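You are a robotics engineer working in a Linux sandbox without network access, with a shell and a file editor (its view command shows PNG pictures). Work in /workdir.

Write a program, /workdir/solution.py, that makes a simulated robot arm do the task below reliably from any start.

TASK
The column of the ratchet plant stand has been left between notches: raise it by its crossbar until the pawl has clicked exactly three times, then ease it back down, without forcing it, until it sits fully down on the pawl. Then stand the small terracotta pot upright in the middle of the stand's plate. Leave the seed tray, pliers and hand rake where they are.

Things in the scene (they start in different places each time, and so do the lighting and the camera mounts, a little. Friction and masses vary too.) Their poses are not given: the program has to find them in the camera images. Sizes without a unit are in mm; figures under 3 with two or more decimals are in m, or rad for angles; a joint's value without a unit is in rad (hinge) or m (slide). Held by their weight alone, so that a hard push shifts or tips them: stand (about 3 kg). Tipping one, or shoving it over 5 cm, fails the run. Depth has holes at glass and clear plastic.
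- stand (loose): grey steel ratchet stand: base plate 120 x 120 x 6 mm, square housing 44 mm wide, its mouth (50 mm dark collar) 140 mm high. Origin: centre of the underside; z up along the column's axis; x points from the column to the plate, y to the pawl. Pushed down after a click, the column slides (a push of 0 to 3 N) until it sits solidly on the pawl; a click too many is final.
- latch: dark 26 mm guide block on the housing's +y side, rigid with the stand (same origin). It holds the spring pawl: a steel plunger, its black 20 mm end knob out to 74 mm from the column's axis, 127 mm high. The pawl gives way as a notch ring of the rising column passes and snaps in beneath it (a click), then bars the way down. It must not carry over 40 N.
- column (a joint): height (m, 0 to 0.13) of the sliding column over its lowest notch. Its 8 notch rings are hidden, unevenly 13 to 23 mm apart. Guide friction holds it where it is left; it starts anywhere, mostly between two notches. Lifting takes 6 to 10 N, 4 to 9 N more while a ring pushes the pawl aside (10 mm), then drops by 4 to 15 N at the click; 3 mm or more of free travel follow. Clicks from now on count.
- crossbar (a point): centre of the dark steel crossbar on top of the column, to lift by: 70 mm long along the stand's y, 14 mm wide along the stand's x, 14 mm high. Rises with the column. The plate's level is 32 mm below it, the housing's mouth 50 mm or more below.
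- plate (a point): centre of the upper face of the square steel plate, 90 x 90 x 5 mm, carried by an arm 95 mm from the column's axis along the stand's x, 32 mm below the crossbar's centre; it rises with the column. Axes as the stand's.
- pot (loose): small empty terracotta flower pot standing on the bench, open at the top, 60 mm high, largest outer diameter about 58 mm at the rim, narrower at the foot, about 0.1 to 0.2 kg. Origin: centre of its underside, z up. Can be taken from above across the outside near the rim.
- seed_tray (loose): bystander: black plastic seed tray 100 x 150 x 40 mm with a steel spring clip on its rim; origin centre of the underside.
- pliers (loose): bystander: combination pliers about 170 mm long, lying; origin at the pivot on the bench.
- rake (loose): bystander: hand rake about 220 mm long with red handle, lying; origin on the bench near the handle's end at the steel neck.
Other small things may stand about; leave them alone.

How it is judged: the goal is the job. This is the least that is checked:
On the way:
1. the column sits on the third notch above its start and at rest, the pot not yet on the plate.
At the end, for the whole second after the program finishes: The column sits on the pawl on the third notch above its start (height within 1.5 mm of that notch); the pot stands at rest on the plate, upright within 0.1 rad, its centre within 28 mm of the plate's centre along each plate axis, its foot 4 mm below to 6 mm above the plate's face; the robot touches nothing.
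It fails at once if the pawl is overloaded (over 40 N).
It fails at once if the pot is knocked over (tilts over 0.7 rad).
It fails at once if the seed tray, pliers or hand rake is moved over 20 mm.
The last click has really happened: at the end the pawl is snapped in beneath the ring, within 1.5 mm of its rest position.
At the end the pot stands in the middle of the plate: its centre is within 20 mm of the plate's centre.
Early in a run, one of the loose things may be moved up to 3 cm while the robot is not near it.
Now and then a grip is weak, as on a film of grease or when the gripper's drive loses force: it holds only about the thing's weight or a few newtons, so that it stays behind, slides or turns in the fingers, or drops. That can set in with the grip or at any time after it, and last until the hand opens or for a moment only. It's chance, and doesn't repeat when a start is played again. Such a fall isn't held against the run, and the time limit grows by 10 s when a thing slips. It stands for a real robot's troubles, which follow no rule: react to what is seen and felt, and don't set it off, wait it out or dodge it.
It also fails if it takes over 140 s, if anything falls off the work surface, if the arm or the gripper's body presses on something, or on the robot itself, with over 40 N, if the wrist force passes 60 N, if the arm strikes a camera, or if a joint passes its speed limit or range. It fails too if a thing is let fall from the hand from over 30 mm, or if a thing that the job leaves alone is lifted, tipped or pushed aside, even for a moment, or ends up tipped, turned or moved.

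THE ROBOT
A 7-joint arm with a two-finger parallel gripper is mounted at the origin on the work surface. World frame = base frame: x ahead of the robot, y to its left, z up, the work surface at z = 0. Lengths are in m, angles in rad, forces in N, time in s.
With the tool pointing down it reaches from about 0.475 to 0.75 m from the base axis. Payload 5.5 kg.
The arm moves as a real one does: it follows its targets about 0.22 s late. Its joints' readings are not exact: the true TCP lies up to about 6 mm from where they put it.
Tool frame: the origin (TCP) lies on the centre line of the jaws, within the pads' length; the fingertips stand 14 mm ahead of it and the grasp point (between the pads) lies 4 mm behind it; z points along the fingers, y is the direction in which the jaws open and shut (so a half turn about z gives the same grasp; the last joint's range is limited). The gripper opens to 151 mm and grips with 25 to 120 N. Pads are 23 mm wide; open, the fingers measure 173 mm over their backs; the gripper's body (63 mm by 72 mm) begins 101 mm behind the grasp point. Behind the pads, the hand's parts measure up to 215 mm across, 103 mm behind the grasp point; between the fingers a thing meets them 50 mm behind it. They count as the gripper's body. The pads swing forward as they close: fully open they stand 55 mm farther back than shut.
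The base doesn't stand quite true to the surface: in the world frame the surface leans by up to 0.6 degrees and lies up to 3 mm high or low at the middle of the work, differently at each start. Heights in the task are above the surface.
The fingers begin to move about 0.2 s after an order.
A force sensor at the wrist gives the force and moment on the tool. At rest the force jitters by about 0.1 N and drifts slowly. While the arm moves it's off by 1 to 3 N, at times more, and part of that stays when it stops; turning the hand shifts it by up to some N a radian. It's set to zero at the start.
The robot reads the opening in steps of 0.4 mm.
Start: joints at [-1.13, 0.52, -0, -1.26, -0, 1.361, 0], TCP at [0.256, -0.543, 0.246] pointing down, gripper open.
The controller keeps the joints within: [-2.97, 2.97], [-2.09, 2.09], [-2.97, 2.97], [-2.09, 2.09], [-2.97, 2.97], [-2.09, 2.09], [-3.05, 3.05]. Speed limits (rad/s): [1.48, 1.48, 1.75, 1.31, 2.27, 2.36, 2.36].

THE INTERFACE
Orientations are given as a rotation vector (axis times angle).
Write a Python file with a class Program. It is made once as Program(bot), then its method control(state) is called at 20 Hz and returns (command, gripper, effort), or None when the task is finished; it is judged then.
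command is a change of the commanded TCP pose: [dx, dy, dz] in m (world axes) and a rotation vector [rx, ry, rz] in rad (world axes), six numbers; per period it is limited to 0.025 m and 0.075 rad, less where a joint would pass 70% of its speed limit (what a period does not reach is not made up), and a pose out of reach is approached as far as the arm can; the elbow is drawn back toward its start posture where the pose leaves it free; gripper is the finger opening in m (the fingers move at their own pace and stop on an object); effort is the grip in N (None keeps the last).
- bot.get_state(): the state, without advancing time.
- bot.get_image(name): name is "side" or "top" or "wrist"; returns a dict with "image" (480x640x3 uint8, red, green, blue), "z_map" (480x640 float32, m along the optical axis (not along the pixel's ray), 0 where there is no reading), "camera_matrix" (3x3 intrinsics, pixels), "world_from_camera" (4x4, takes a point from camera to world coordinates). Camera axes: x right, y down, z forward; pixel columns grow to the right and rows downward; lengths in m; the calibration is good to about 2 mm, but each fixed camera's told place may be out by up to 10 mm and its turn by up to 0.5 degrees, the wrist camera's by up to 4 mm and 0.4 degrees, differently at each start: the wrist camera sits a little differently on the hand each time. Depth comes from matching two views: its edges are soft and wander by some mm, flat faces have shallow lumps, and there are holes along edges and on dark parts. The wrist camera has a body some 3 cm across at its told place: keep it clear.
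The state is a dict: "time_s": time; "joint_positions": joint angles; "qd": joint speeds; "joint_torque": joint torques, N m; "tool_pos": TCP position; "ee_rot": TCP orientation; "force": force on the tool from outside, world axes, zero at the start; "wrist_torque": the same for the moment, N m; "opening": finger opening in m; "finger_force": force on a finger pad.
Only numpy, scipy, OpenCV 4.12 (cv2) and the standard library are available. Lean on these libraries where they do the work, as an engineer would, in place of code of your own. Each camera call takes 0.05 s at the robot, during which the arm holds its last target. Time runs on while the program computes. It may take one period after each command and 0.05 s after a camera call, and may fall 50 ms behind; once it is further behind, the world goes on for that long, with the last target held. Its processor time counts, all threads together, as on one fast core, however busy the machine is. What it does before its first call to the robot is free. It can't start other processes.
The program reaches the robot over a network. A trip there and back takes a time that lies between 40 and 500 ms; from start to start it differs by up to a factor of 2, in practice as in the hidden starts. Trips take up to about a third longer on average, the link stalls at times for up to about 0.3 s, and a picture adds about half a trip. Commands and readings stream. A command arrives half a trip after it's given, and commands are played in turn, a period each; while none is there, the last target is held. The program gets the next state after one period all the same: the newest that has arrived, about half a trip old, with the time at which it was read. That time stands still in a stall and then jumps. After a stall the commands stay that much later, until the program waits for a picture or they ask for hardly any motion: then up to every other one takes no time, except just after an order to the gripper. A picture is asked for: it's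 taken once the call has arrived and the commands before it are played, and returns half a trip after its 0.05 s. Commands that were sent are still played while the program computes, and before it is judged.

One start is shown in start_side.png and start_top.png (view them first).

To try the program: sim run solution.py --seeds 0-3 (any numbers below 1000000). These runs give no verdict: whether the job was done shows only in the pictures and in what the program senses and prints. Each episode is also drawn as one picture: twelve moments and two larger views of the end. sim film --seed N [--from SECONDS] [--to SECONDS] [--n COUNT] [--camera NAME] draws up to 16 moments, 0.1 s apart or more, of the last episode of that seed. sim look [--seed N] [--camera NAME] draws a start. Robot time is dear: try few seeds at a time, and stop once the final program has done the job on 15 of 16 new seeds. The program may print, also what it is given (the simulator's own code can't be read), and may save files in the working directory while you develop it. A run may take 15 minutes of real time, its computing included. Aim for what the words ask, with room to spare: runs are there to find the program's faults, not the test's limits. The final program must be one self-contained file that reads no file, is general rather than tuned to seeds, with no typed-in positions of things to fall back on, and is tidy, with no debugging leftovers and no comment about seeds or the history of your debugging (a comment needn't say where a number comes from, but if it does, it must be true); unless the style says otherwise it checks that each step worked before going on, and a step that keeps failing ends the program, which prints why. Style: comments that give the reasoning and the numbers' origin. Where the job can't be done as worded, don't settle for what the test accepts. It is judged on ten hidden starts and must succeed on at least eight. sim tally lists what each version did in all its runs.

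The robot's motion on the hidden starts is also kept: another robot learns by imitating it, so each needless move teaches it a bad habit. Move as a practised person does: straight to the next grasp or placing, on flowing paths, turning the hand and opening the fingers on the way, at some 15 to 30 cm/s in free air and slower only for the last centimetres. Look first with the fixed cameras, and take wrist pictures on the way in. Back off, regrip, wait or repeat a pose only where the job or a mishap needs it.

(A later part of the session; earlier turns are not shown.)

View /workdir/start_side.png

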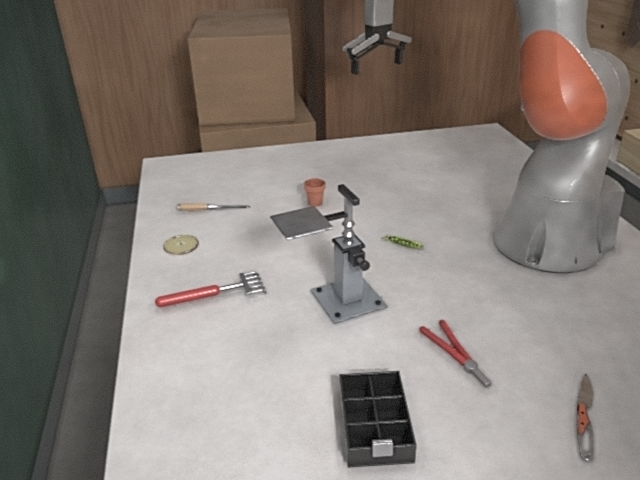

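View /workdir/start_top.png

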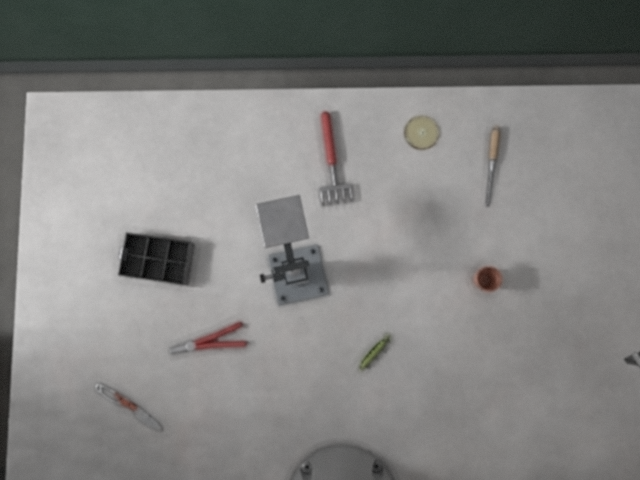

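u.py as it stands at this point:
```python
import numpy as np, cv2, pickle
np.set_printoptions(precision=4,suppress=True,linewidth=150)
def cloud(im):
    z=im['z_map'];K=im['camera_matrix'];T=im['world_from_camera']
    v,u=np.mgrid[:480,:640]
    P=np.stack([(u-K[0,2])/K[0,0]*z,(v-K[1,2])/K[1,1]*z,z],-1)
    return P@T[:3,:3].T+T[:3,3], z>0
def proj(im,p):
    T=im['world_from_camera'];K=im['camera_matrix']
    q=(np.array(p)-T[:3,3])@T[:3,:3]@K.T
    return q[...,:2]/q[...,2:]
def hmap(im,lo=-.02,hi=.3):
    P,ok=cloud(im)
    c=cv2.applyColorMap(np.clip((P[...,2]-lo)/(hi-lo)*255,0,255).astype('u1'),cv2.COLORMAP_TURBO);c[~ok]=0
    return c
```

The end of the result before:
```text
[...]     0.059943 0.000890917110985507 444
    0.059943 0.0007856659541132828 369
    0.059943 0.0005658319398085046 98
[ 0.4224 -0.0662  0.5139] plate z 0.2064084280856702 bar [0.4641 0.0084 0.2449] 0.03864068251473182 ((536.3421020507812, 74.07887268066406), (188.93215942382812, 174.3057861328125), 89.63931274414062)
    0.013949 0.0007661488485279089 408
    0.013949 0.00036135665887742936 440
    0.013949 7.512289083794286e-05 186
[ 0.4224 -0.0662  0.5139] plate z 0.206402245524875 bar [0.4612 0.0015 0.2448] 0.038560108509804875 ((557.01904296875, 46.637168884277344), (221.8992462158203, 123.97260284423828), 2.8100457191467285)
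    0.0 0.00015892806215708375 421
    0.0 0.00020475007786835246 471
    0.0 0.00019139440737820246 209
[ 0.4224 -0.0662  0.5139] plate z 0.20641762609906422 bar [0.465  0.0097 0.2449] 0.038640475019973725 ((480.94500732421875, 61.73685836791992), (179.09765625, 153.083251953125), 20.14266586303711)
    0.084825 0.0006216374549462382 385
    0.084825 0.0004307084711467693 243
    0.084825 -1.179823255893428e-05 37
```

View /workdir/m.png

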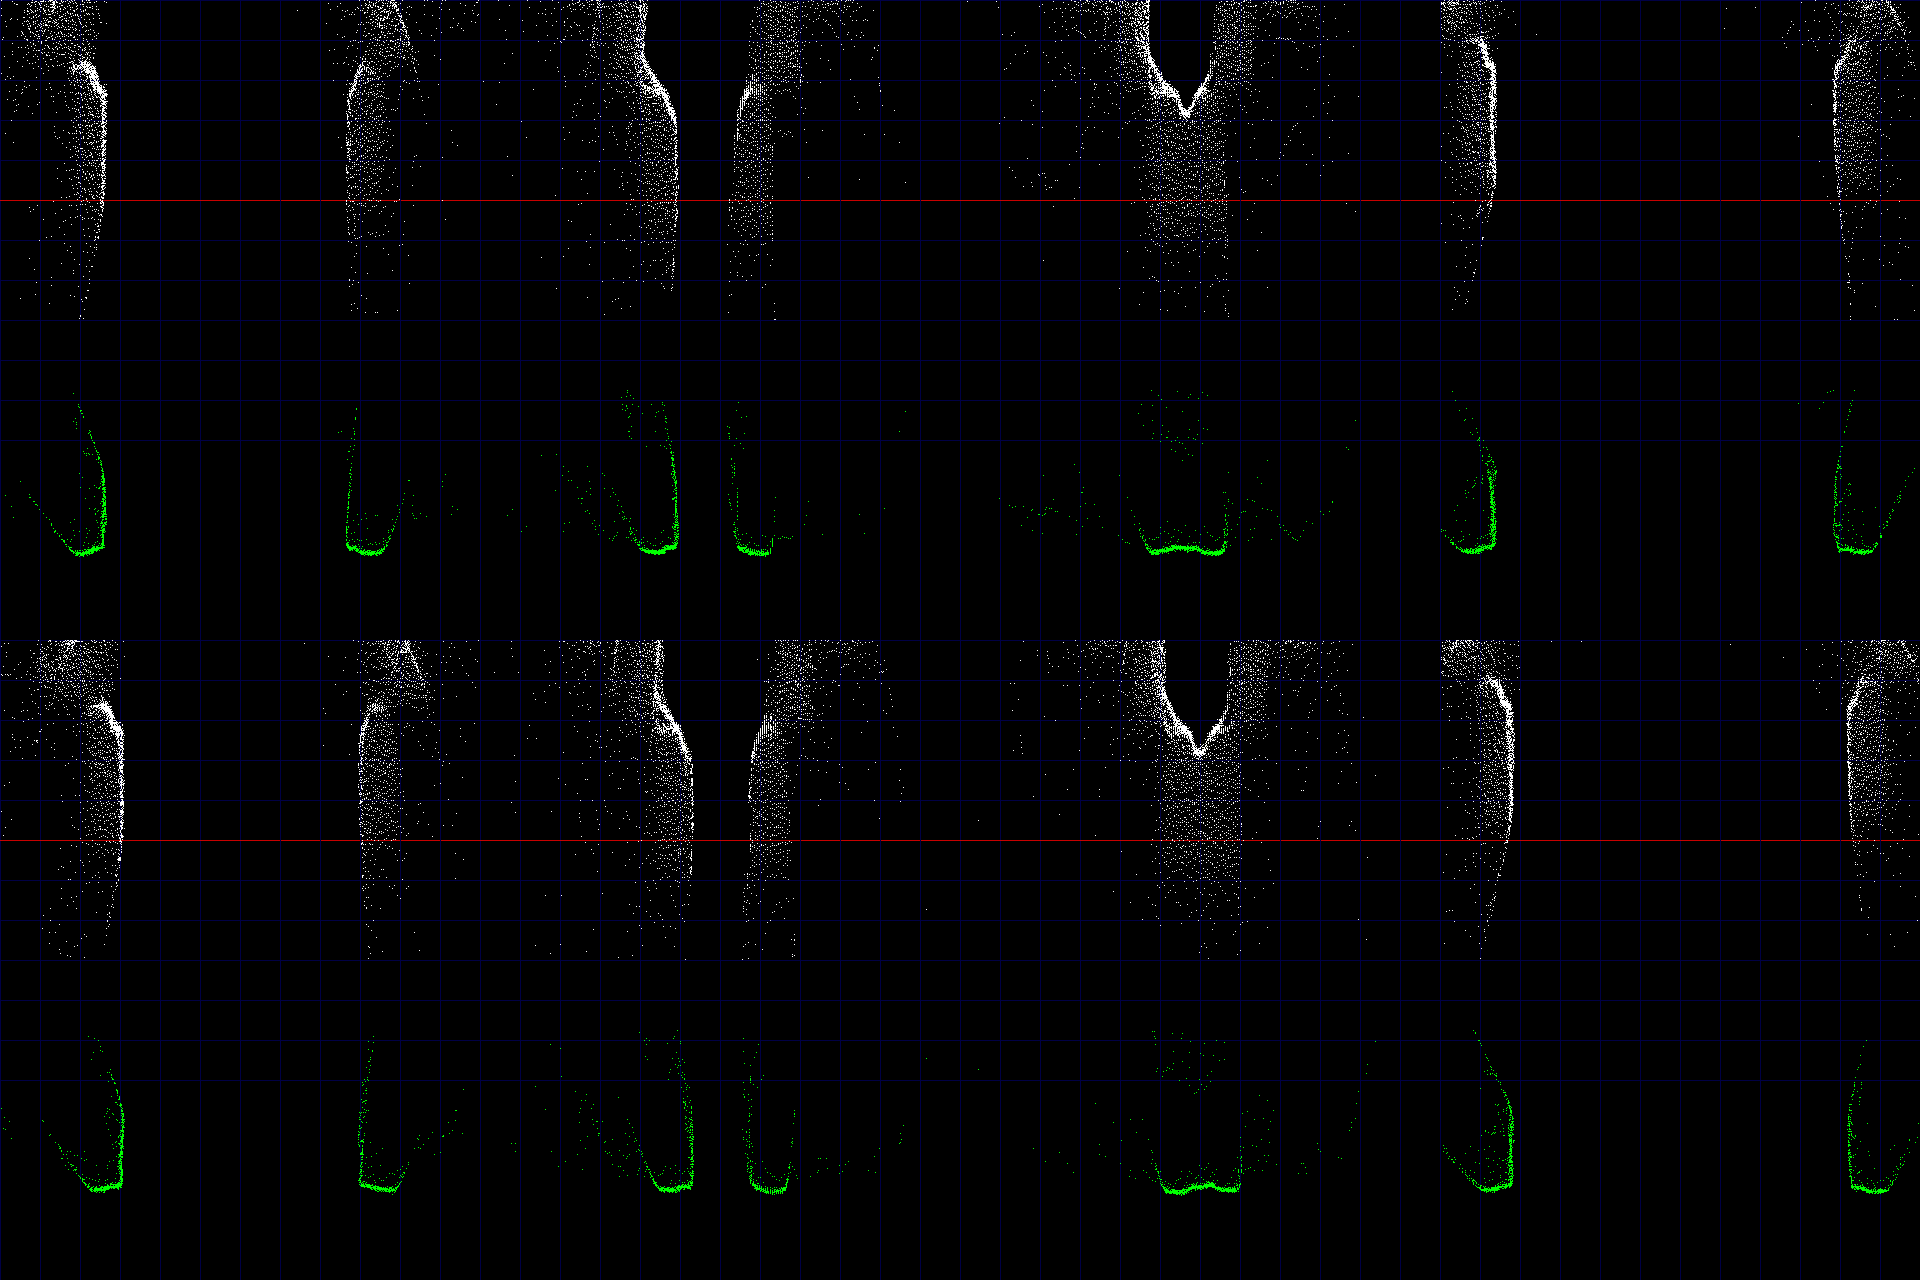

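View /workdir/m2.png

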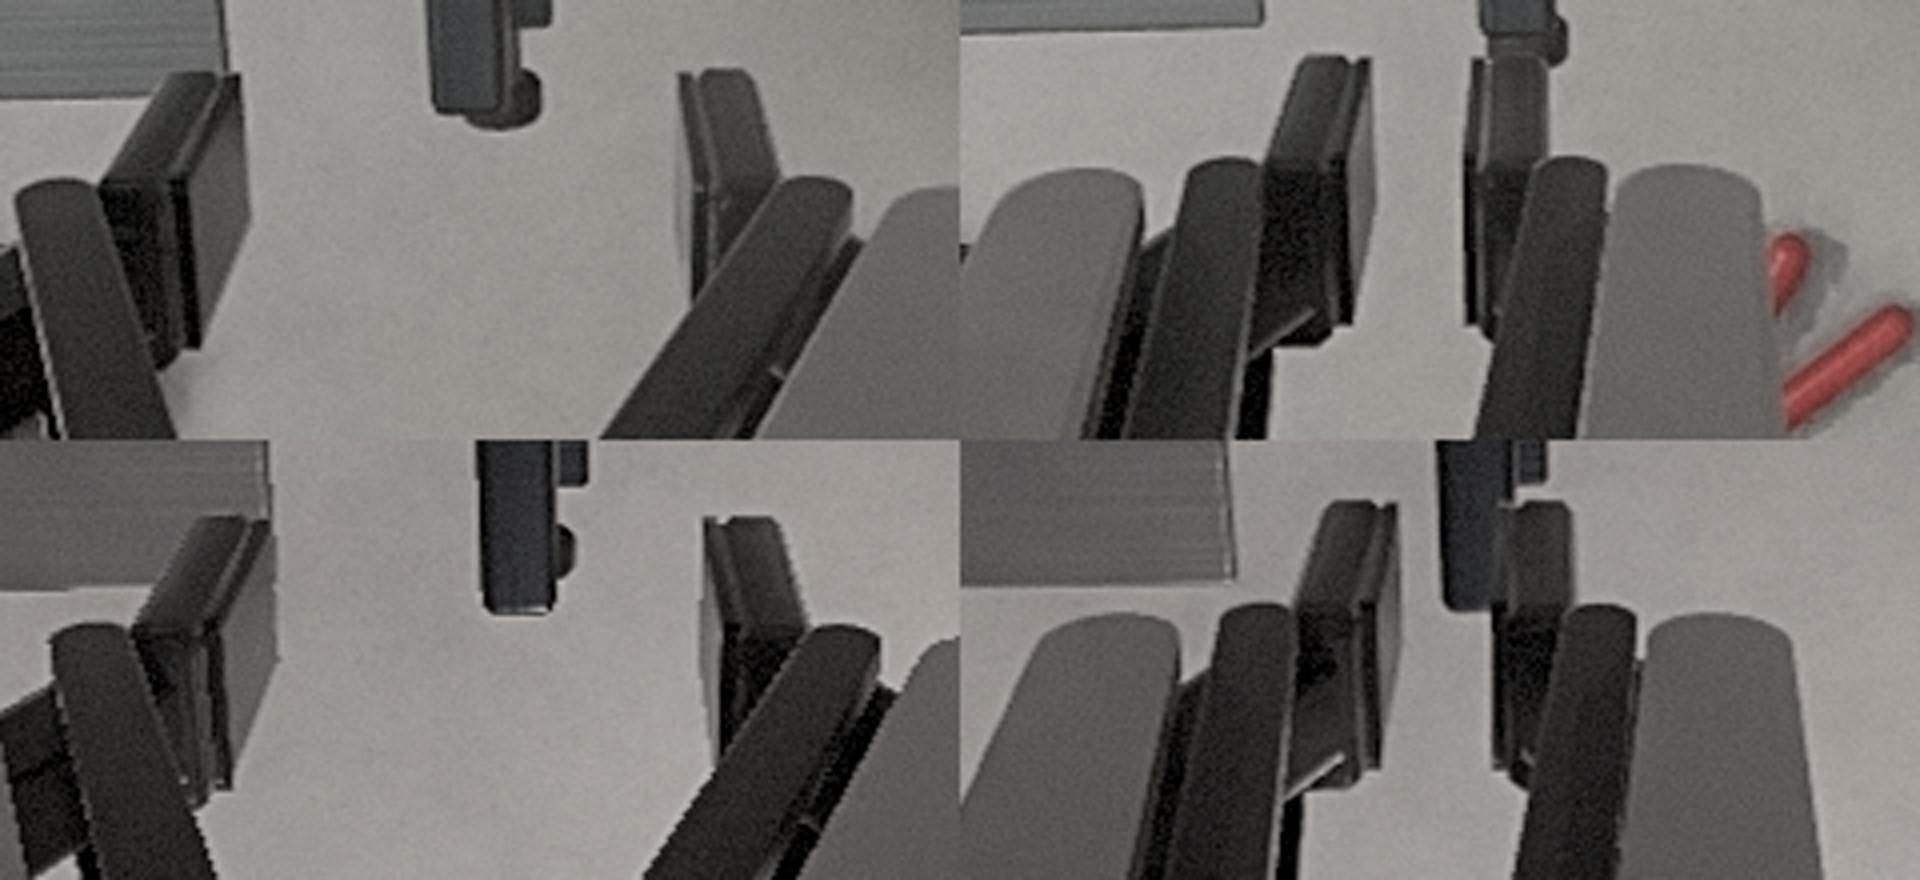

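```bash
cd /workdir; cat > head.py <<'E'
"""Raise a ratchet stand by three clicks, seat it on its pawl, and stand a pot on its plate.

The top camera gives rough places, wrist pictures on the way in give exact ones, and the
wrist force tells the clicks and the two touch-downs. Units are m, rad, N and s.
"""
import cv2
import numpy as np
from scipy import ndimage
from scipy.interpolate import BPoly
from scipy.optimize import least_squares
from scipy.spatial.transform import Rotation

# From the task's description.
DT = 0.05
PLATE_HALF = 0.045
PLATE_REACH = 0.095           # column's axis to the plate's centre
PLATE_DROP = 0.032            # crossbar's centre to the plate's face
BAR_WIDTH = 0.014             # also its height
POT_HEIGHT = 0.060
POT_WIDTH = 0.058
CLICKS = 3
MIN_PITCH = 0.013             # least spacing of the notch rings

# The wrist camera's told pose in the tool frame, read from the interface with the arm at rest.
EYE_POSITION = np.array([0.0935, 0.0125, -0.209])
EYE_AXES = np.array([[0.0, -0.9395, -0.3426], [1.0, 0.0, 0.0], [0.0, -0.3426, 0.9395]])

UP = np.array([0.0, 0.0, 1.0])


class Failure(Exception):
    """A step that cannot be put right: the program stops and prints the message."""


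def heading(angle):
    return np.array([np.cos(angle), np.sin(angle), 0.0])


def wrap(angle, period):
    return (angle + period / 2) % period - period / 2


# ------------------------------------------------------------------------------ seeing

def disc(pixels):
    size = int(pixels) | 1
    return cv2.getStructuringElement(cv2.MORPH_ELLIPSE, (size, size))


def blobs(mask, most=5):
    """The largest connected parts of a mask, largest first."""
    _, labels, stats, _ = cv2.connectedComponentsWithStats(mask.astype(np.uint8))
    areas = stats[1:, cv2.CC_STAT_AREA]
    return [labels == i + 1 for i in np.argsort(-areas)[:most] if areas[i] >= 30]


class View:
    """One picture as world points, with their heights over the bench."""

    def __init__(self, picture):
        self.colour = picture["image"]
        self.depth = picture["z_map"]
        self.pose = picture["world_from_camera"].astype(np.float32)
        (fx, _, cx), (_, fy, cy), _ = picture["camera_matrix"].astype(np.float32)
        self.focal = fx
        v, u = np.indices(self.depth.shape, dtype=np.float32)
        local = cv2.merge([(u - cx) / fx * self.depth, (v - cy) / fy * self.depth, self.depth])
        self.points = cv2.transform(local, self.pose[:3])
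        # The arm's reach with a wide margin; this leaves out its own base and the room.
        radius = np.hypot(self.points[..., 0], self.points[..., 1])
        self.valid = (self.depth > 0) & (radius > 0.25) & (radius < 0.95)

        # Bench and camera both lean a little, so each picture gets its own bench plane.
        bench = self.points[::6, ::6][self.valid[::6, ::6]]
        plane = np.zeros(3, np.float32)
        for tolerance in (0.04, 0.01, 0.005):
            bench = bench[abs(bench[:, :2] @ plane[:2] + plane[2] - bench[:, 2]) < tolerance]
            if len(bench) < 100:
                raise Failure("the bench is not in the picture")
            plane = np.linalg.lstsq(np.insert(bench[:, :2], 2, 1, axis=1), bench[:, 2], rcond=None)[0]
        self.plane = plane
        self.height = self.points[..., 2] - self.bench_level(self.points)

    def bench_level(self, point):
        return point[..., 0] * self.plane[0] + point[..., 1] * self.plane[1] + self.plane[2]

    def layer(self, low, high):
        return self.valid & (self.height > low) & (self.height < high)

    def tool_pose(self):
        """Axes and position of the tool at the moment of a wrist picture."""
        axes = self.pose[:3, :3] @ EYE_AXES.T
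        return axes, self.pose[:3, 3] - axes @ EYE_POSITION


def find_eye_error(view, opening):
    """By how much the wrist camera misplaces things along the jaws' direction.

    The fingers stand symmetrically about the TCP, so the midpoint of their seen side faces
    is the error. It matters: jaws closing off centre would rock the stand.
    """
    axes, tcp = view.tool_pose()
    x, y, z = ((view.points[(view.depth > 0.19) & (view.depth < 0.25)] - tcp) @ axes).T
    side = (x > 0.005) & (x < 0.02) & (z > -0.018) & (z < 0) & (abs(y) < opening / 2 + 0.018)
    left, right = y[side & (y < 0)], y[side & (y > 0)]
    if min(len(left), len(right)) < 20:
        return 0.0
    return (np.median(left) + np.median(right)) / 2


def fit_square(edge):
    """Centre, turn and half side of the square through some points of its outline."""
    def misfit(square):
        offset = edge - square[:2]
        along, across = offset @ heading(square[2])[:2], offset @ heading(square[2] + np.pi / 2)[:2]
        # Soft depth edges grow or shrink the plate, so its known size is only a gentle pull.
        return np.append(np.maximum(abs(along), abs(across)) - square[3], 3 * (square[3] - PLATE_HALF))

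    centre, _, degrees = cv2.minAreaRect((edge * 1000).astype(np.float32))
    guess = [centre[0] / 1000, centre[1] / 1000, np.radians(degrees), PLATE_HALF]
    fit = least_squares(misfit, guess, loss="soft_l1", f_scale=0.001, x_scale=[1, 1, 20, 1], max_nfev=30)
    return fit.x[:2], fit.x[2], fit.x[3]


def find_stand(view):
    """Centre of the plate's face and direction of the stand's x axis, or None.

    The pose is taken from the plate, which is large and gives good depth. The dark crossbar
    only has to tell on which of the four sides the column is.
    """
    # The plate is 158 mm up at the lowest notch and rises by 130 mm at most.
    raised = view.layer(0.145, 0.31)
    counts, edges = np.histogram(view.height[raised], np.arange(0.145, 0.311, 0.003))
    counts = ndimage.uniform_filter1d(counts.astype(float), 3)
    peaks = np.flatnonzero((counts == ndimage.maximum_filter1d(counts, 7)) & (counts > 50))
    for peak in peaks[np.argsort(-counts[peaks])][:3]:
        level = edges[peak] + 0.0015
        flat = view.layer(level - 0.008, level + 0.008)
        pixel = np.median(view.depth[flat]) / view.focal
        # Fill the depth's pinholes, then cut off the plate's arm, which is under 25 mm wide.
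        solid = cv2.morphologyEx(flat.astype(np.uint8), cv2.MORPH_CLOSE, disc(5))
        solid = cv2.morphologyEx(solid, cv2.MORPH_OPEN, disc(0.025 / pixel))
        # Where the hand hides the plate, the outline is the hand's and not the plate's.
        hidden = cv2.dilate(view.layer(level + 0.015, 1.0).astype(np.uint8), disc(11))
        for face in blobs(solid, 2):
            outlines, _ = cv2.findContours(face.astype(np.uint8), cv2.RETR_EXTERNAL, cv2.CHAIN_APPROX_NONE)
            u, v = outlines[0][:, 0].T
            edge = view.points[v, u][flat[v, u] & (hidden[v, u] == 0)].astype(float)
            if len(edge) < 40:
                continue
            centre, turn, half = fit_square(edge[:, :2])
            if abs(half - PLATE_HALF) > 0.008:
                continue
            level = np.median(view.height[face & flat])
            plate = np.append(centre, view.bench_level(centre) + level)
            top = level + PLATE_DROP + BAR_WIDTH / 2
            bar = view.points[view.layer(top - 0.012, top + 0.006)] - plate
            yaws = turn + np.arange(4) * np.pi / 2
            votes = [np.sum((abs(bar @ heading(yaw) + PLATE_REACH) < 0.012)
                            & (abs(bar @ heading(yaw + np.pi / 2)) < 0.04)) for yaw in yaws]
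            if max(votes) >= 20:
                return plate, yaws[np.argmax(votes)]
    return None


def bar_centre(plate, yaw):
    return plate - PLATE_REACH * heading(yaw) + PLATE_DROP * UP


def terracotta(view):
    hue, saturation, _ = cv2.split(cv2.cvtColor(cv2.blur(view.colour, (3, 3)), cv2.COLOR_RGB2HSV))
    return ((hue < 18) | (hue > 174)) & (saturation > 60)


def find_pot(view, foot=0.0, leeway=0.012):
    """Centre of the rim of an upright pot whose foot is about `foot` over the bench, or None."""
    # The upper half of the pot stands clear of the red handles that lie about.
    clay = terracotta(view) & view.layer(foot + 0.045 - leeway, foot + POT_HEIGHT + 0.005 + leeway)
    for blob in blobs(cv2.morphologyEx(clay.astype(np.uint8), cv2.MORPH_CLOSE, disc(9))):
        points = view.points[blob & clay].astype(float)
        if len(points) < 30:
            continue
        top = np.percentile(points[:, 2], 90)
        # Depth noise grows with distance: a 4 mm slice at the wrist, 15 mm from the top camera.
        rim = points[points[:, 2] > top - 0.012 * np.median(view.depth[blob & clay]), :2]
        fit = least_squares(lambda c: np.linalg.norm(rim - c[:2], axis=1) - c[2],
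                            [*rim.mean(axis=0), POT_WIDTH / 2], loss="soft_l1", f_scale=0.002, max_nfev=30)
        if 0.019 < fit.x[2] < 0.033 and np.median(abs(fit.fun)) < 0.004:
            return np.append(fit.x[:2], top)
    return None
E
cat > a.py <<'E'
from head import *
import pickle,time
np.set_printoptions(precision=4,suppress=True,linewidth=150)
for i in range(1,7):
  for n in('top','side'):
    im=pickle.load(open(f'd/c{i}.pkl','rb'))[n];t=time.process_time();v=View(im);print(i,n,find_stand(v),find_pot(v),round(time.process_time()-t,3))
for f in ('416305','404972'):
    log,ims=pickle.load(open(f'd/e_{f}.pkl','rb'))
    for im in ims[1:]:
        t=time.time();v=View(im);s=find_stand(v);p=find_pot(v);print(s,p,p is not None and p[2]-v.bench_level(p),find_eye_error(v,im['st']['opening']),round(time.time()-t,3))
        if s:
            b=bar_centre(*s);q=v.points[v.valid]-b;q=np.c_[q@heading(s[1]),q@heading(s[1]+np.pi/2),q[:,2]];q=q[(abs(q[:,0])<.012)&(abs(q[:,1])<.04)&(abs(q[:,2]-.007)<.003)];print('     ',q.mean(0))
E
python3 a.py
```

```text
1 top (array([0.5695, 0.1601, 0.1799]), np.float64(0.3874995860803324)) [ 0.5534 -0.2957  0.0417] 0.054
1 side (array([0.5709, 0.1436, 0.1805]), np.float64(0.3348733291827962)) [ 0.5553 -0.3093  0.0524] 0.046
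2 top (array([ 0.5569, -0.0199,  0.2098]), np.float64(5.932779660001756)) [ 0.4794 -0.3517  0.0533] 0.037
2 side None None 0.026
3 top (array([0.5421, 0.0061, 0.1752]), np.float64(0.06812503718751331)) [ 0.5121 -0.3466  0.0596] 0.032
3 side None [ 0.5134 -0.3367  0.058 ] 0.033
4 top (array([0.6084, 0.0138, 0.2023]), np.float64(5.891921017225928)) [ 0.5489 -0.3345  0.0462] 0.033
4 side None None 0.032
5 top (array([0.6071, 0.0708, 0.1613]), np.float64(6.092915071863296)) [ 0.4997 -0.3563  0.0416] 0.032
5 side (array([0.6048, 0.0628, 0.1607]), np.float64(6.1415356141645)) [ 0.5082 -0.3639  0.0412] 0.034
6 top (array([0.5847, 0.0079, 0.2323]), np.float64(6.15403770387772)) [ 0.5397 -0.322   0.051 ] 0.034
6 side None None 0.05
(array([0.5816, 0.1515, 0.185 ]), np.float64(0.4093560553444122)) None False -0.0030898998477943834 0.047
      [-0.0016 -0.0039  0.007 ]
(array([0.5726, 0.1327, 0.1851]), np.float64(0.3978517578577661)) None False -0.002891630733722818 0.034
      [-0.0011 -0.0025  0.0071]
(array([0.5726, 0.1328, 0.1851]), np.float64(0.3922581406182925)) None False -0.0017165507239080458 0.035
      [-0.001  -0.0028  0.0071]
(array([0.5725, 0.1331, 0.1852]), np.float64(0.39532090316634727)) None False -0.0031544940290217927 0.034
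      [-0.001  -0.0032  0.0072]
None [ 0.5615 -0.3092  0.0613] 0.05968683380611576 -0.0028206158958857114 0.275
(array([ 0.5546, -0.0216,  0.2064]), np.float64(5.912015567448585)) None False 0.0009132276736081059 0.033
      [-0.0006 -0.0041  0.0064]
(array([ 0.5548, -0.0217,  0.2065]), np.float64(5.906914802989806)) None False 0.0007425861040730002 0.035
      [-0.0005 -0.0056  0.0065]
(array([ 0.5548, -0.0211,  0.2065]), np.float64(5.909364274581354)) None False 0.00018411725495794205 0.034
      [-0.0006 -0.0136  0.0064]
(array([ 0.555 , -0.0217,  0.2065]), np.float64(5.905141551066513)) None False 0.0006797203382744102 0.034
      [-0.0006 -0.0044  0.0065]
None [ 0.4844 -0.3297  0.0585] 0.05880869940761179 0.0005937862854427135 0.234
```

```bash
cd /workdir; cat > t1.py <<'E'

import pickle
class Program:
    def __init__(s,bot):
        s.bot=bot; s.st=bot.get_state(); s.p=s.st['tool_pos'].copy(); R=Rotation.from_rotvec(s.st['ee_rot']).as_matrix(); s.yaw=np.arctan2(R[1,0],R[0,0]); s.g=.151;s.e=60; s.gen=s.run(); s.log=[]; s.ims=[]
    def control(s,st):
        s.st=st; s.log.append(dict(st,cmd=s.p.copy(),g=s.g))
        try: return next(s.gen),s.g,s.e
        except StopIteration:
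            pickle.dump((s.log,s.ims),open('d/f_%d.pkl'%int(s.ims[0]['world_from_camera'][0,3]*1e6),'wb'))
    def pic(s,n):
        im=s.bot.get_image(n); im['st']=s.bot.get_state(); s.ims.append(im); return View(im)
    def move(s,p,yaw,T):
        p0,y0=s.p.copy(),s.yaw;n=int(T*20);yaw=y0+wrap(yaw-y0,np.pi)
        for i in range(1,n+1):
            t=i/n;t=t*t*(3-2*t); q=p0+(p-p0)*t;y=y0+(yaw-y0)*t
            d=np.r_[q-s.p,0,0,y-s.yaw]; s.p=q;s.yaw=y; yield d
    def wait(s,T):
        for i in range(int(T*20)): yield np.zeros(6)
    def dz(s,v):
        s.p=s.p+UP*v*DT; return np.r_[0,0,v*DT,0,0,0]
    def run(s):
        pl,yaw=find_stand(s.pic('top'))
        s.g=.06
        yield from s.move(bar_centre(pl,yaw)+.07*UP,yaw-np.pi/2,3)
        for k in range(2):
            v=s.pic('wrist');pl,yaw=find_stand(v);e=find_eye_error(v,.06);b=bar_centre(pl,yaw)-e*v.tool_pose()[0][:,1];print(b,yaw,e,v.tool_pose()[1]-s.p)
            yield from s.move(b-.002*UP,yaw-np.pi/2,(1,.3)[k])
        s.g=0
        yield from s.wait(1.8)
        F=[];n=0
        for i in range(220):
            yield s.dz(.008)
            F.append(-s.st['force'][2])
            if max(F[-5:])-F[-1]>3.5: n+=1;F=[]
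            if n==3 or (F and F[-1]>26): break
        yield from s.wait(1)
        for i in range(200):
            yield s.dz(-.003)
            if s.st['force'][2]>6: break
        yield from s.wait(1)
        s.g=.06
        yield from s.wait(1.2); print(find_stand(s.pic('wrist')))
E
cat head.py t1.py > x.py; sim run x.py --seeds 2-4
cat > pl.py <<'E'
from u import *
import sys
def plot(f,t0=None,t1=None,W=1800,H=420):
    log=pickle.load(open(f,'rb'))[0];g=lambda k:np.array([l[k] for l in log])
    t=g('time_s');i0=np.argmax(g('g')==0);t0=t0 or t[i0]-.5;t1=t1 or t[-1]
    c=np.full((H,W,3),255,'u1');X=lambda t:(t-t0)/(t1-t0)*W;Y=lambda v:H*.6-v*H/50
    for v in range(-20,31,5): cv2.line(c,(0,int(Y(v))),(W,int(Y(v))),(220,)*3 if v else (120,)*3);cv2.putText(c,str(v),(0,int(Y(v))),0,.4,0)
    for v in range(int(t0)+1,int(t1)+1): cv2.line(c,(int(X(v)),0),(int(X(v)),H),(220,)*3);cv2.putText(c,str(v),(int(X(v)),H-4),0,.4,0)
    F=g('force');z0=g('cmd')[i0,2]
    for v,col in((F[:,0],(0,0,255)),(F[:,1],(0,170,0)),(-F[:,2],(255,0,0)),((g('tool_pos')[:,2]-z0)*400,(0,0,0)),((g('cmd')[:,2]-z0)*400,(150,)*3),(-g('finger_force')/5,(200,0,200)),(-g('opening')*200,(0,160,220))):
        cv2.polylines(c,[np.c_[X(t),Y(v)].astype('i4')],False,col,1,16)
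    for a,b in zip(X(t),Y(-F[:,2])): cv2.circle(c,(int(a),int(b)),2,(255,0,0),-1)
    cv2.putText(c,f,(40,14),0,.5,0);return c
if __name__=='__main__':
    cv2.imwrite('m.png',np.vstack([plot(a.split(':')[0],*map(float,a.split(':')[1:])) for a in sys.argv[1:]]))
E
python3 pl.py d/f_*
```

View /workdir/m.png

```text
seed 2: ran (20.21 s)
  peaks (forces smoothed over 0.04 s; joint_speed as a share of its limit): {'wrist_N': 44.32, 'joint_speed': 0.44}
  printed:
    [0.46654595 0.01288358 0.23844012] 5.909767739775351 0.0006604173693130592 [-0.0040303  -0.01137827 -0.00130185]
    [0.46684045 0.01282471 0.23828922] 5.909691991955212 0.0006409243408606463 [ 2.50971304e-04 -7.22331060e-06  1.07426668e-02]
    (array([ 0.55505258, -0.02239974,  0.23866874]), np.float64(5.897197677820639))
seed 3: ran (18.79 s, 0.06 s of it while the program computed)
  peaks (forces smoothed over 0.04 s; joint_speed as a share of its limit): {'wrist_N': 39.43, 'joint_speed': 0.35}
  printed:
    [0.44930335 0.00131551 0.20191175] 0.07924916417229282 -0.00010529492596152504 [-0.00362891 -0.01111626 -0.00061051]
    [0.42987824 0.00358035 0.20146867] 0.05863733276175507 -3.5981569706373256e-05 [-0.00019543 -0.00024947  0.01124107]
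    (array([0.52598807, 0.00800013, 0.20289418]), np.float64(0.038103566206459064))
seed 4: ran (20.33 s)
  peaks (forces smoothed over 0.04 s; joint_speed as a share of its limit): {'wrist_N': 30.37, 'joint_speed': 0.48}
  printed:
    [0.52872301 0.04224124 0.2402603 ] 5.922262150783582 6.032010559674228e-06 [-0.00508551 -0.01215953 -0.00112472]
    [0.51960214 0.05871685 0.24008883] 5.913838936844353 -5.412902978829334e-05 [-0.00114935  0.00115019  0.00962133]
    (array([0.60948737, 0.02406049, 0.25402065]), np.float64(5.897918199061186))
seed 2 drawn, picture: /workdir/pics/film_11_2.png
seed 3 drawn, picture: /workdir/pics/film_11_3.png
seed 4 drawn, picture: /workdir/pics/film_11_4.png
3 run
```

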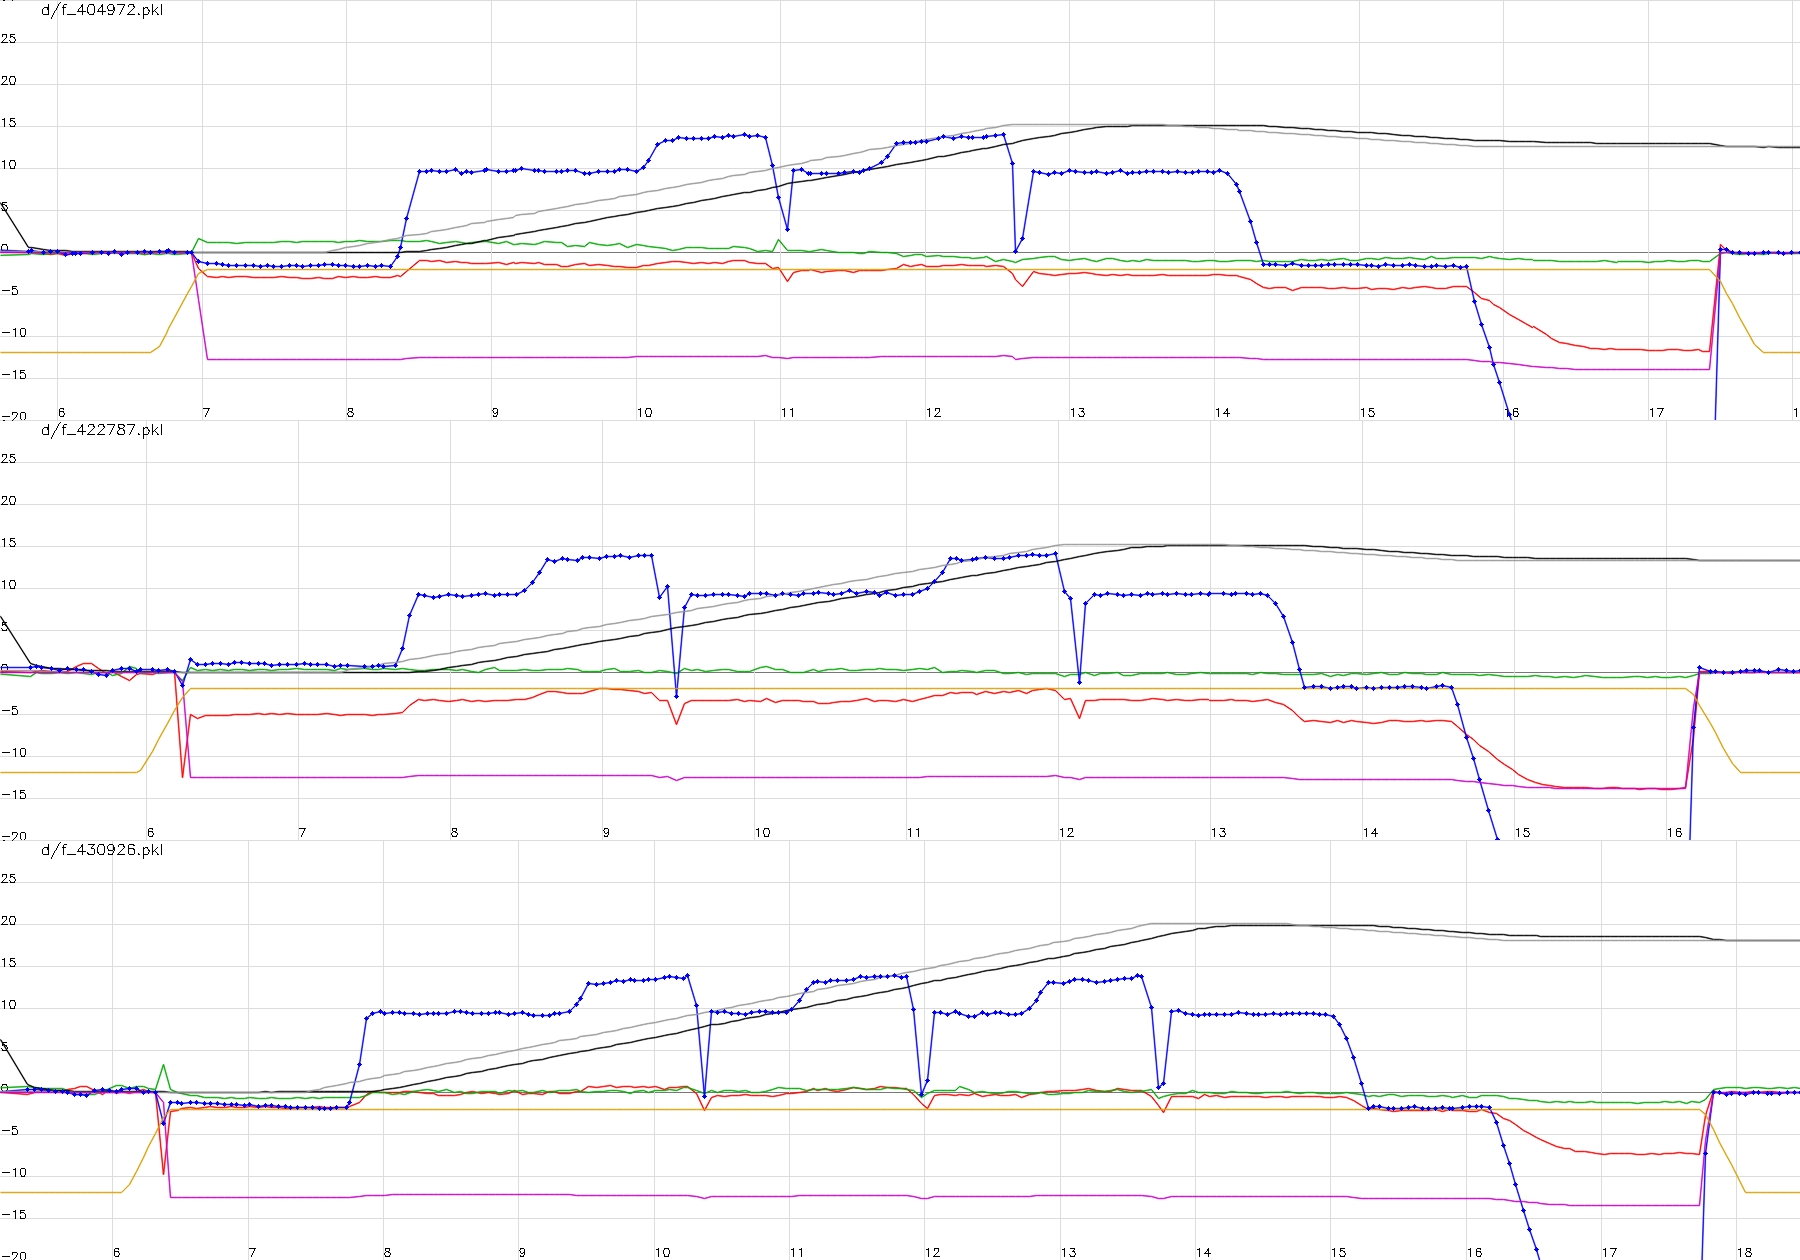

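```bash
cd /workdir; python3 -c "
from u import *
import glob
for f in sorted(glob.glob('d/f_*')):
    log=pickle.load(open(f,'rb'))[0];g=lambda k:np.array([l[k] for l in log]);i0=np.argmax(g('g')==0);z0=g('cmd')[i0,2]
    F=-g('force')[:,2];k=np.flatnonzero(F>12.5)[-1];j=np.argmax((F<-4)&(np.arange(len(F))>k));a=np.argmax(F>8)
    print(f)
    for i in [*range(i0+10,i0+20),*range(a-4,a+2),*range(k-1,k+6),*range(j-2,j+6),j+20]: l=log[i];print('%.3f cmd %.2f z %.2f'%(l['time_s'],(l['cmd'][2]-z0)*1e3,(l['tool_pos'][2]-z0)*1e3),l['force'].round(1),((l['tool_pos']-l['cmd'])[:2]*1e3).round(2),l['wrist_torque'].round(2),l['opening'],round(l['finger_force'],1))
"; sim film --seed 3 --from 3.2 --to 5.4 --n 12 --camera side
```

```text
d/f_404972.pkl
6.600 cmd 0.00 z 0.04 [-0.3 -0.4 -0. ] [-0.08  0.01] [ 0.   -0.02 -0.  ] 0.059943 0.0
6.642 cmd 0.00 z 0.03 [-0.2 -0.2  0.1] [-0.06  0.01] [ 0.01 -0.01 -0.  ] 0.059943 0.0
6.700 cmd 0.00 z 0.02 [-0.1 -0.3 -0.1] [-0.04  0.01] [-0.   -0.02  0.01] 0.056173 0.0
6.750 cmd 0.00 z 0.01 [-0.1 -0.2 -0.1] [-0.03  0.  ] [ 0.   -0.02  0.03] 0.048256 0.0
6.767 cmd 0.00 z 0.01 [-0.  -0.2 -0.1] [-0.02  0.  ] [ 0.02 -0.04  0.  ] 0.045617 0.0
6.808 cmd 0.00 z 0.01 [-0.1 -0.4  0. ] [-0.02 -0.  ] [ 0.   -0.    0.02] 0.039208 0.0
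6.900 cmd 0.00 z 0.00 [-0.1 -0.2  0. ] [-0.01 -0.  ] [ 0.02 -0.   -0.  ] 0.024505 0.0
6.925 cmd 0.00 z -0.00 [-0.  -0.1  0.1] [-0.01 -0.  ] [ 0.02 -0.03  0.01] 0.020358 0.0
6.975 cmd 0.00 z -0.02 [-2.   1.6  1.1] [-0.23  0.06] [ 0.55  0.74 -0.01] 0.012818 28.4
7.033 cmd 0.00 z -0.03 [-2.9  1.2  1.4] [-0.29  0.1 ] [0.38 0.7  0.08] 0.010179 64.0
8.300 cmd 3.60 z -0.02 [-3.   1.3  1.7] [-0.28  0.11] [0.43 0.72 0.07] 0.010179 64.1
8.350 cmd 4.00 z -0.01 [-2.8  1.3  0.5] [-0.29  0.11] [0.43 0.69 0.08] 0.010179 64.0
8.367 cmd 4.40 z -0.00 [-2.9  1.3 -0.5] [-0.32  0.11] [0.42 0.66 0.07] 0.010179 64.0
8.408 cmd 4.80 z 0.03 [-2.3  1.3 -4. ] [-0.33  0.11] [0.44 0.52 0.08] 0.010179 63.4
8.500 cmd 5.20 z 0.19 [-1.   1.2 -9.6] [-0.36  0.11] [0.46 0.12 0.09] 0.010179 62.6
8.550 cmd 5.60 z 0.44 [-1.   1.4 -9.6] [-0.36  0.11] [0.46 0.11 0.08] 0.010179 62.6
12.483 cmd 37.20 z 31.41 [ -1.6  -1.1 -13.8] [-0.53 -0.06] [-0.21  0.26  0.06] 0.010179 61.9
12.542 cmd 37.60 z 31.87 [ -1.7  -0.9 -14. ] [-0.53 -0.06] [-0.22  0.26  0.05] 0.010179 61.9
12.600 cmd 38.00 z 32.42 [ -2.5  -1.1 -10.5] [-0.52 -0.07] [-0.24  0.49  0.06] 0.010179 62.5
12.625 cmd 38.00 z 32.67 [-3.3 -1.3 -0.1] [-0.5  -0.05] [-0.33  0.84  0.06] 0.010179 63.8
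12.675 cmd 38.00 z 33.30 [-4.1 -0.9 -1.6] [-0.47 -0.06] [-0.22  1.06  0.07] 0.010179 63.6
12.750 cmd 38.00 z 33.73 [-2.4 -0.8 -9.6] [-0.51 -0.06] [-0.22  0.53  0.05] 0.010179 62.6
12.792 cmd 38.00 z 34.02 [-2.5 -0.7 -9.5] [-0.51 -0.06] [-0.21  0.54  0.06] 0.010179 62.5
15.700 cmd 31.70 z 33.58 [-4.1 -0.7  1.8] [-0.42 -0.05] [-0.24  1.09  0.07] 0.010179 64.1
15.742 cmd 31.55 z 33.45 [-4.1 -0.7  1.7] [-0.42 -0.06] [-0.23  1.09  0.05] 0.010179 64.1
15.800 cmd 31.40 z 33.32 [-4.8 -0.7  5.9] [-0.41 -0.06] [-0.26  1.31  0.06] 0.010179 64.6
15.850 cmd 31.25 z 33.26 [-5.5 -0.7  8.7] [-0.4  -0.05] [-0.26  1.49  0.04] 0.010179 65.0
15.900 cmd 31.25 z 33.19 [-5.8 -0.6 11.3] [-0.39 -0.06] [-0.27  1.66  0.05] 0.010179 65.4
15.933 cmd 31.25 z 33.14 [-6.2 -0.7 13.3] [-0.38 -0.05] [-0.26  1.77  0.04] 0.010179 65.7
15.975 cmd 31.25 z 33.09 [-6.6 -0.8 15.5] [-0.37 -0.06] [-0.28  1.9   0.06] 0.010179 66.0
16.042 cmd 31.25 z 33.00 [-7.4 -0.9 19.4] [-0.35 -0.06] [-0.28  2.15  0.06] 0.010179 66.6
16.783 cmd 31.25 z 32.42 [-11.7  -1.2  42.6] [-0.25 -0.06] [-0.36  3.64  0.05] 0.010179 70.0
d/f_422787.pkl
6.033 cmd 0.00 z 0.07 [-0.3 -0.  -0.3] [ 1.44 -0.17] [0.01 0.   0.01] 0.047125 0.0
6.075 cmd 0.00 z 0.05 [-0.1 -0.2 -0.2] [ 1.03 -0.12] [ 0.01 -0.01  0.  ] 0.040339 0.0
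6.133 cmd 0.00 z 0.03 [-0.  -0.1 -0.2] [ 0.64 -0.07] [ 0.   -0.   -0.02] 0.030914 0.0
6.183 cmd 0.00 z 0.02 [ 0.1 -0.1 -0.1] [ 0.42 -0.05] [ 0.02 -0.01 -0.01] 0.022997 0.0
6.233 cmd 0.00 z -0.06 [-12.5  -1.    1.6] [-0.29 -0.06] [-0.26  3.55  0.  ] 0.01508 5.6
6.283 cmd 0.00 z -0.14 [-5.   0.6 -1.4] [-0.59 -0.05] [0.24 1.17 0.15] 0.009802 62.9
6.333 cmd 0.00 z -0.16 [-5.5  0.2 -0.9] [-0.54  0.02] [0.14 1.35 0.09] 0.009802 63.0
6.383 cmd 0.00 z -0.16 [-5.2  0.2 -0.9] [-0.56  0.02] [0.14 1.29 0.13] 0.009802 63.0
6.433 cmd 0.00 z -0.16 [-5.1  0.2 -1. ] [-0.58  0.02] [0.14 1.25 0.12] 0.009802 63.0
6.483 cmd 0.00 z -0.17 [-5.2  0.3 -1. ] [-0.59  0.02] [0.14 1.22 0.11] 0.009802 63.0
7.558 cmd 2.40 z -0.15 [-5.1  0.4 -0.6] [-0.6   0.03] [0.15 1.2  0.13] 0.009802 63.0
7.633 cmd 2.80 z -0.15 [-4.9  0.3 -0.8] [-0.61  0.03] [0.15 1.2  0.11] 0.009802 63.0
7.683 cmd 3.20 z -0.13 [-4.8  0.4 -2.8] [-0.64  0.03] [0.16 1.13 0.11] 0.009802 62.7
7.725 cmd 3.60 z -0.09 [-4.   0.3 -6.7] [-0.63  0.03] [0.18 0.86 0.11] 0.009802 62.2
7.783 cmd 4.00 z 0.02 [-3.3  0.2 -9.2] [-0.62  0.04] [0.16 0.66 0.11] 0.009802 61.8
7.825 cmd 4.40 z 0.20 [-3.4  0.2 -9.1] [-0.63  0.03] [0.16 0.65 0.12] 0.009802 61.8
11.917 cmd 37.20 z 32.46 [ -1.9  -0.2 -13.9] [-0.61 -0.01] [-0.02  0.37  0.1 ] 0.009802 61.9
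11.975 cmd 37.60 z 32.92 [ -2.2  -0.2 -14.2] [-0.61 -0.01] [-0.03  0.35  0.11] 0.009802 61.9
12.033 cmd 38.00 z 33.42 [-3.3 -0.6 -9.6] [-0.62 -0.02] [-0.1   0.7   0.11] 0.009802 62.5
12.075 cmd 38.00 z 33.79 [-3.1 -0.3 -8.8] [-0.62 -0.02] [0.28 0.69 0.09] 0.009802 62.7
12.133 cmd 38.00 z 34.47 [-5.5 -0.2  1.2] [-0.66 -0.02] [-0.01  1.53  0.08] 0.009802 64.0
12.175 cmd 38.00 z 34.80 [-3.4 -0.  -8.1] [-0.61 -0.01] [0.03 0.81 0.1 ] 0.009802 62.7
12.233 cmd 38.00 z 35.14 [-3.4 -0.4 -9.3] [-0.6 -0. ] [-0.    0.71  0.08] 0.009802 62.6
14.583 cmd 33.35 z 34.76 [-5.9 -0.3  1.8] [-0.61 -0.  ] [-0.01  1.5   0.08] 0.009802 64.2
14.625 cmd 33.20 z 34.64 [-6.5 -0.4  3.9] [-0.62 -0.01] [-0.03  1.7   0.09] 0.009802 64.5
14.683 cmd 33.05 z 34.54 [-7.5 -0.3  7.8] [-0.64 -0.01] [-0.04  1.97  0.09] 0.009802 65.1
14.725 cmd 33.05 z 34.48 [-8.1 -0.3 10.4] [-0.64 -0.01] [-0.05  2.17  0.08] 0.009802 65.4
14.767 cmd 33.05 z 34.41 [-8.7 -0.4 12.8] [-0.64 -0.01] [-0.05  2.35  0.1 ] 0.009802 65.8
14.825 cmd 33.05 z 34.32 [-9.4 -0.3 16.4] [-0.65 -0.01] [-0.06  2.64  0.09] 0.009802 66.3
14.883 cmd 33.05 z 34.23 [-10.4  -0.4  20. ] [-0.65 -0.01] [-0.06  2.89  0.11] 0.009802 66.8
14.933 cmd 33.05 z 34.15 [-11.   -0.5  23.1] [-0.65 -0.01] [-0.07  3.1   0.1 ] 0.009802 67.3
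15.667 cmd 33.05 z 33.81 [-13.8  -0.6  36.6] [-0.64 -0.01] [-0.09  4.1   0.11] 0.009802 69.3
d/f_430926.pkl
6.175 cmd 0.00 z 0.03 [ 0.1  0.7 -0.4] [ 0.76 -1.32] [ 0.03  0.   -0.  ] 0.047125 0.0
6.225 cmd 0.00 z 0.02 [0.3 0.7 0. ] [ 0.51 -0.88] [ 0.03 -0.01 -0.  ] 0.039208 0.0
6.267 cmd 0.00 z 0.01 [ 0.1  0.4 -0. ] [ 0.37 -0.63] [ 0.03 -0.04 -0.  ] 0.032422 0.0
6.317 cmd 0.00 z 0.01 [-0.   0.3  0. ] [ 0.24 -0.42] [0.03 0.02 0.01] 0.024505 0.0
6.375 cmd 0.00 z 0.00 [-9.8  3.3  3.7] [ 0.09 -0.26] [ 0.98  2.28 -0.02] 0.01508 6.5
6.425 cmd 0.00 z -0.02 [-2.3  0.3  1.3] [-0.16 -0.13] [-0.04  0.62 -0.14] 0.010556 62.8
6.475 cmd 0.00 z -0.02 [-2.3 -0.1  1.2] [-0.17 -0.12] [-0.08  0.6  -0.13] 0.010556 62.8
6.508 cmd 0.00 z -0.02 [-2.  -0.2  1.3] [-0.17 -0.12] [-0.13  0.56 -0.15] 0.010556 62.8
6.575 cmd 0.00 z -0.01 [-1.8 -0.4  1.2] [-0.17 -0.11] [-0.22  0.54 -0.12] 0.010556 62.8
6.617 cmd 0.00 z -0.02 [-1.9 -0.4  1.3] [-0.18 -0.11] [-0.24  0.52 -0.14] 0.010556 62.8
7.650 cmd 2.00 z 0.01 [-1.8 -0.7  1.8] [-0.18 -0.09] [-0.29  0.5  -0.12] 0.010556 62.9
7.725 cmd 2.40 z 0.01 [-1.9 -0.6  1.8] [-0.18 -0.09] [-0.29  0.54 -0.11] 0.010556 62.9
7.750 cmd 2.80 z 0.01 [-1.8 -0.7  1.3] [-0.18 -0.09] [-0.29  0.49 -0.13] 0.010556 62.8
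7.825 cmd 3.20 z 0.06 [-1.2 -0.7 -3.3] [-0.23 -0.1 ] [-0.25  0.34 -0.13] 0.010556 62.3
7.875 cmd 3.60 z 0.10 [-0.3 -0.4 -8.8] [-0.26 -0.09] [-0.23  0.01 -0.13] 0.010556 61.5
7.917 cmd 4.00 z 0.19 [ 0.  -0.1 -9.4] [-0.27 -0.1 ] [-0.21 -0.1  -0.14] 0.010556 61.4
13.575 cmd 49.20 z 44.80 [  0.2   0.1 -13.9] [-0.3  -0.09] [-0.15 -0.26 -0.13] 0.010556 61.5
13.600 cmd 49.60 z 45.00 [  0.1   0.  -13.7] [-0.3  -0.09] [-0.15 -0.26 -0.13] 0.010556 61.5
13.675 cmd 50.00 z 45.66 [ -0.5   0.3 -10. ] [-0.28 -0.09] [-0.18 -0.05 -0.12] 0.010556 62.0
13.725 cmd 50.00 z 46.14 [-1.6 -0.8 -0.6] [-0.27 -0.09] [-0.43  0.37 -0.11] 0.010556 63.2
13.767 cmd 50.00 z 46.70 [-2.5 -0.5 -1. ] [-0.25 -0.1 ] [-0.22  0.55 -0.11] 0.010556 63.2
13.825 cmd 50.00 z 47.06 [-0.6 -0.3 -9.6] [-0.28 -0.1 ] [-0.2   0.05 -0.12] 0.010556 62.1
13.875 cmd 50.00 z 47.37 [-0.5 -0.2 -9.7] [-0.28 -0.09] [-0.21  0.01 -0.12] 0.010556 62.1
16.175 cmd 45.50 z 46.96 [-2.4 -0.5  1.9] [-0.19 -0.09] [-0.25  0.6  -0.1 ] 0.010556 63.7
16.225 cmd 45.35 z 46.82 [-2.6 -0.4  3.6] [-0.2  -0.09] [-0.26  0.65 -0.12] 0.010556 63.8
16.275 cmd 45.20 z 46.75 [-3.1 -0.6  6.4] [-0.18 -0.08] [-0.31  0.82 -0.1 ] 0.010556 64.2
16.317 cmd 45.20 z 46.70 [-3.5 -0.8  8.5] [-0.18 -0.08] [-0.34  0.96 -0.1 ] 0.010556 64.5
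16.367 cmd 45.20 z 46.63 [-3.9 -0.8 11. ] [-0.17 -0.08] [-0.33  1.12 -0.11] 0.010556 64.9
16.425 cmd 45.20 z 46.56 [-4.6 -0.9 14.1] [-0.15 -0.09] [-0.35  1.29 -0.1 ] 0.010556 65.3
16.467 cmd 45.20 z 46.50 [-4.9 -1.  16.4] [-0.15 -0.09] [-0.37  1.44 -0.11] 0.010556 65.6
16.517 cmd 45.20 z 46.44 [-5.4 -1.1 18.7] [-0.14 -0.08] [-0.39  1.57 -0.1 ] 0.010556 66.0
17.267 cmd 45.20 z 46.17 [-7.4 -1.3 29.4] [-0.09 -0.08] [-0.46  2.28 -0.11] 0.010556 67.7
picture: /workdir/pics/part_0_3.png
```

View /workdir/pics/part_0_3.png

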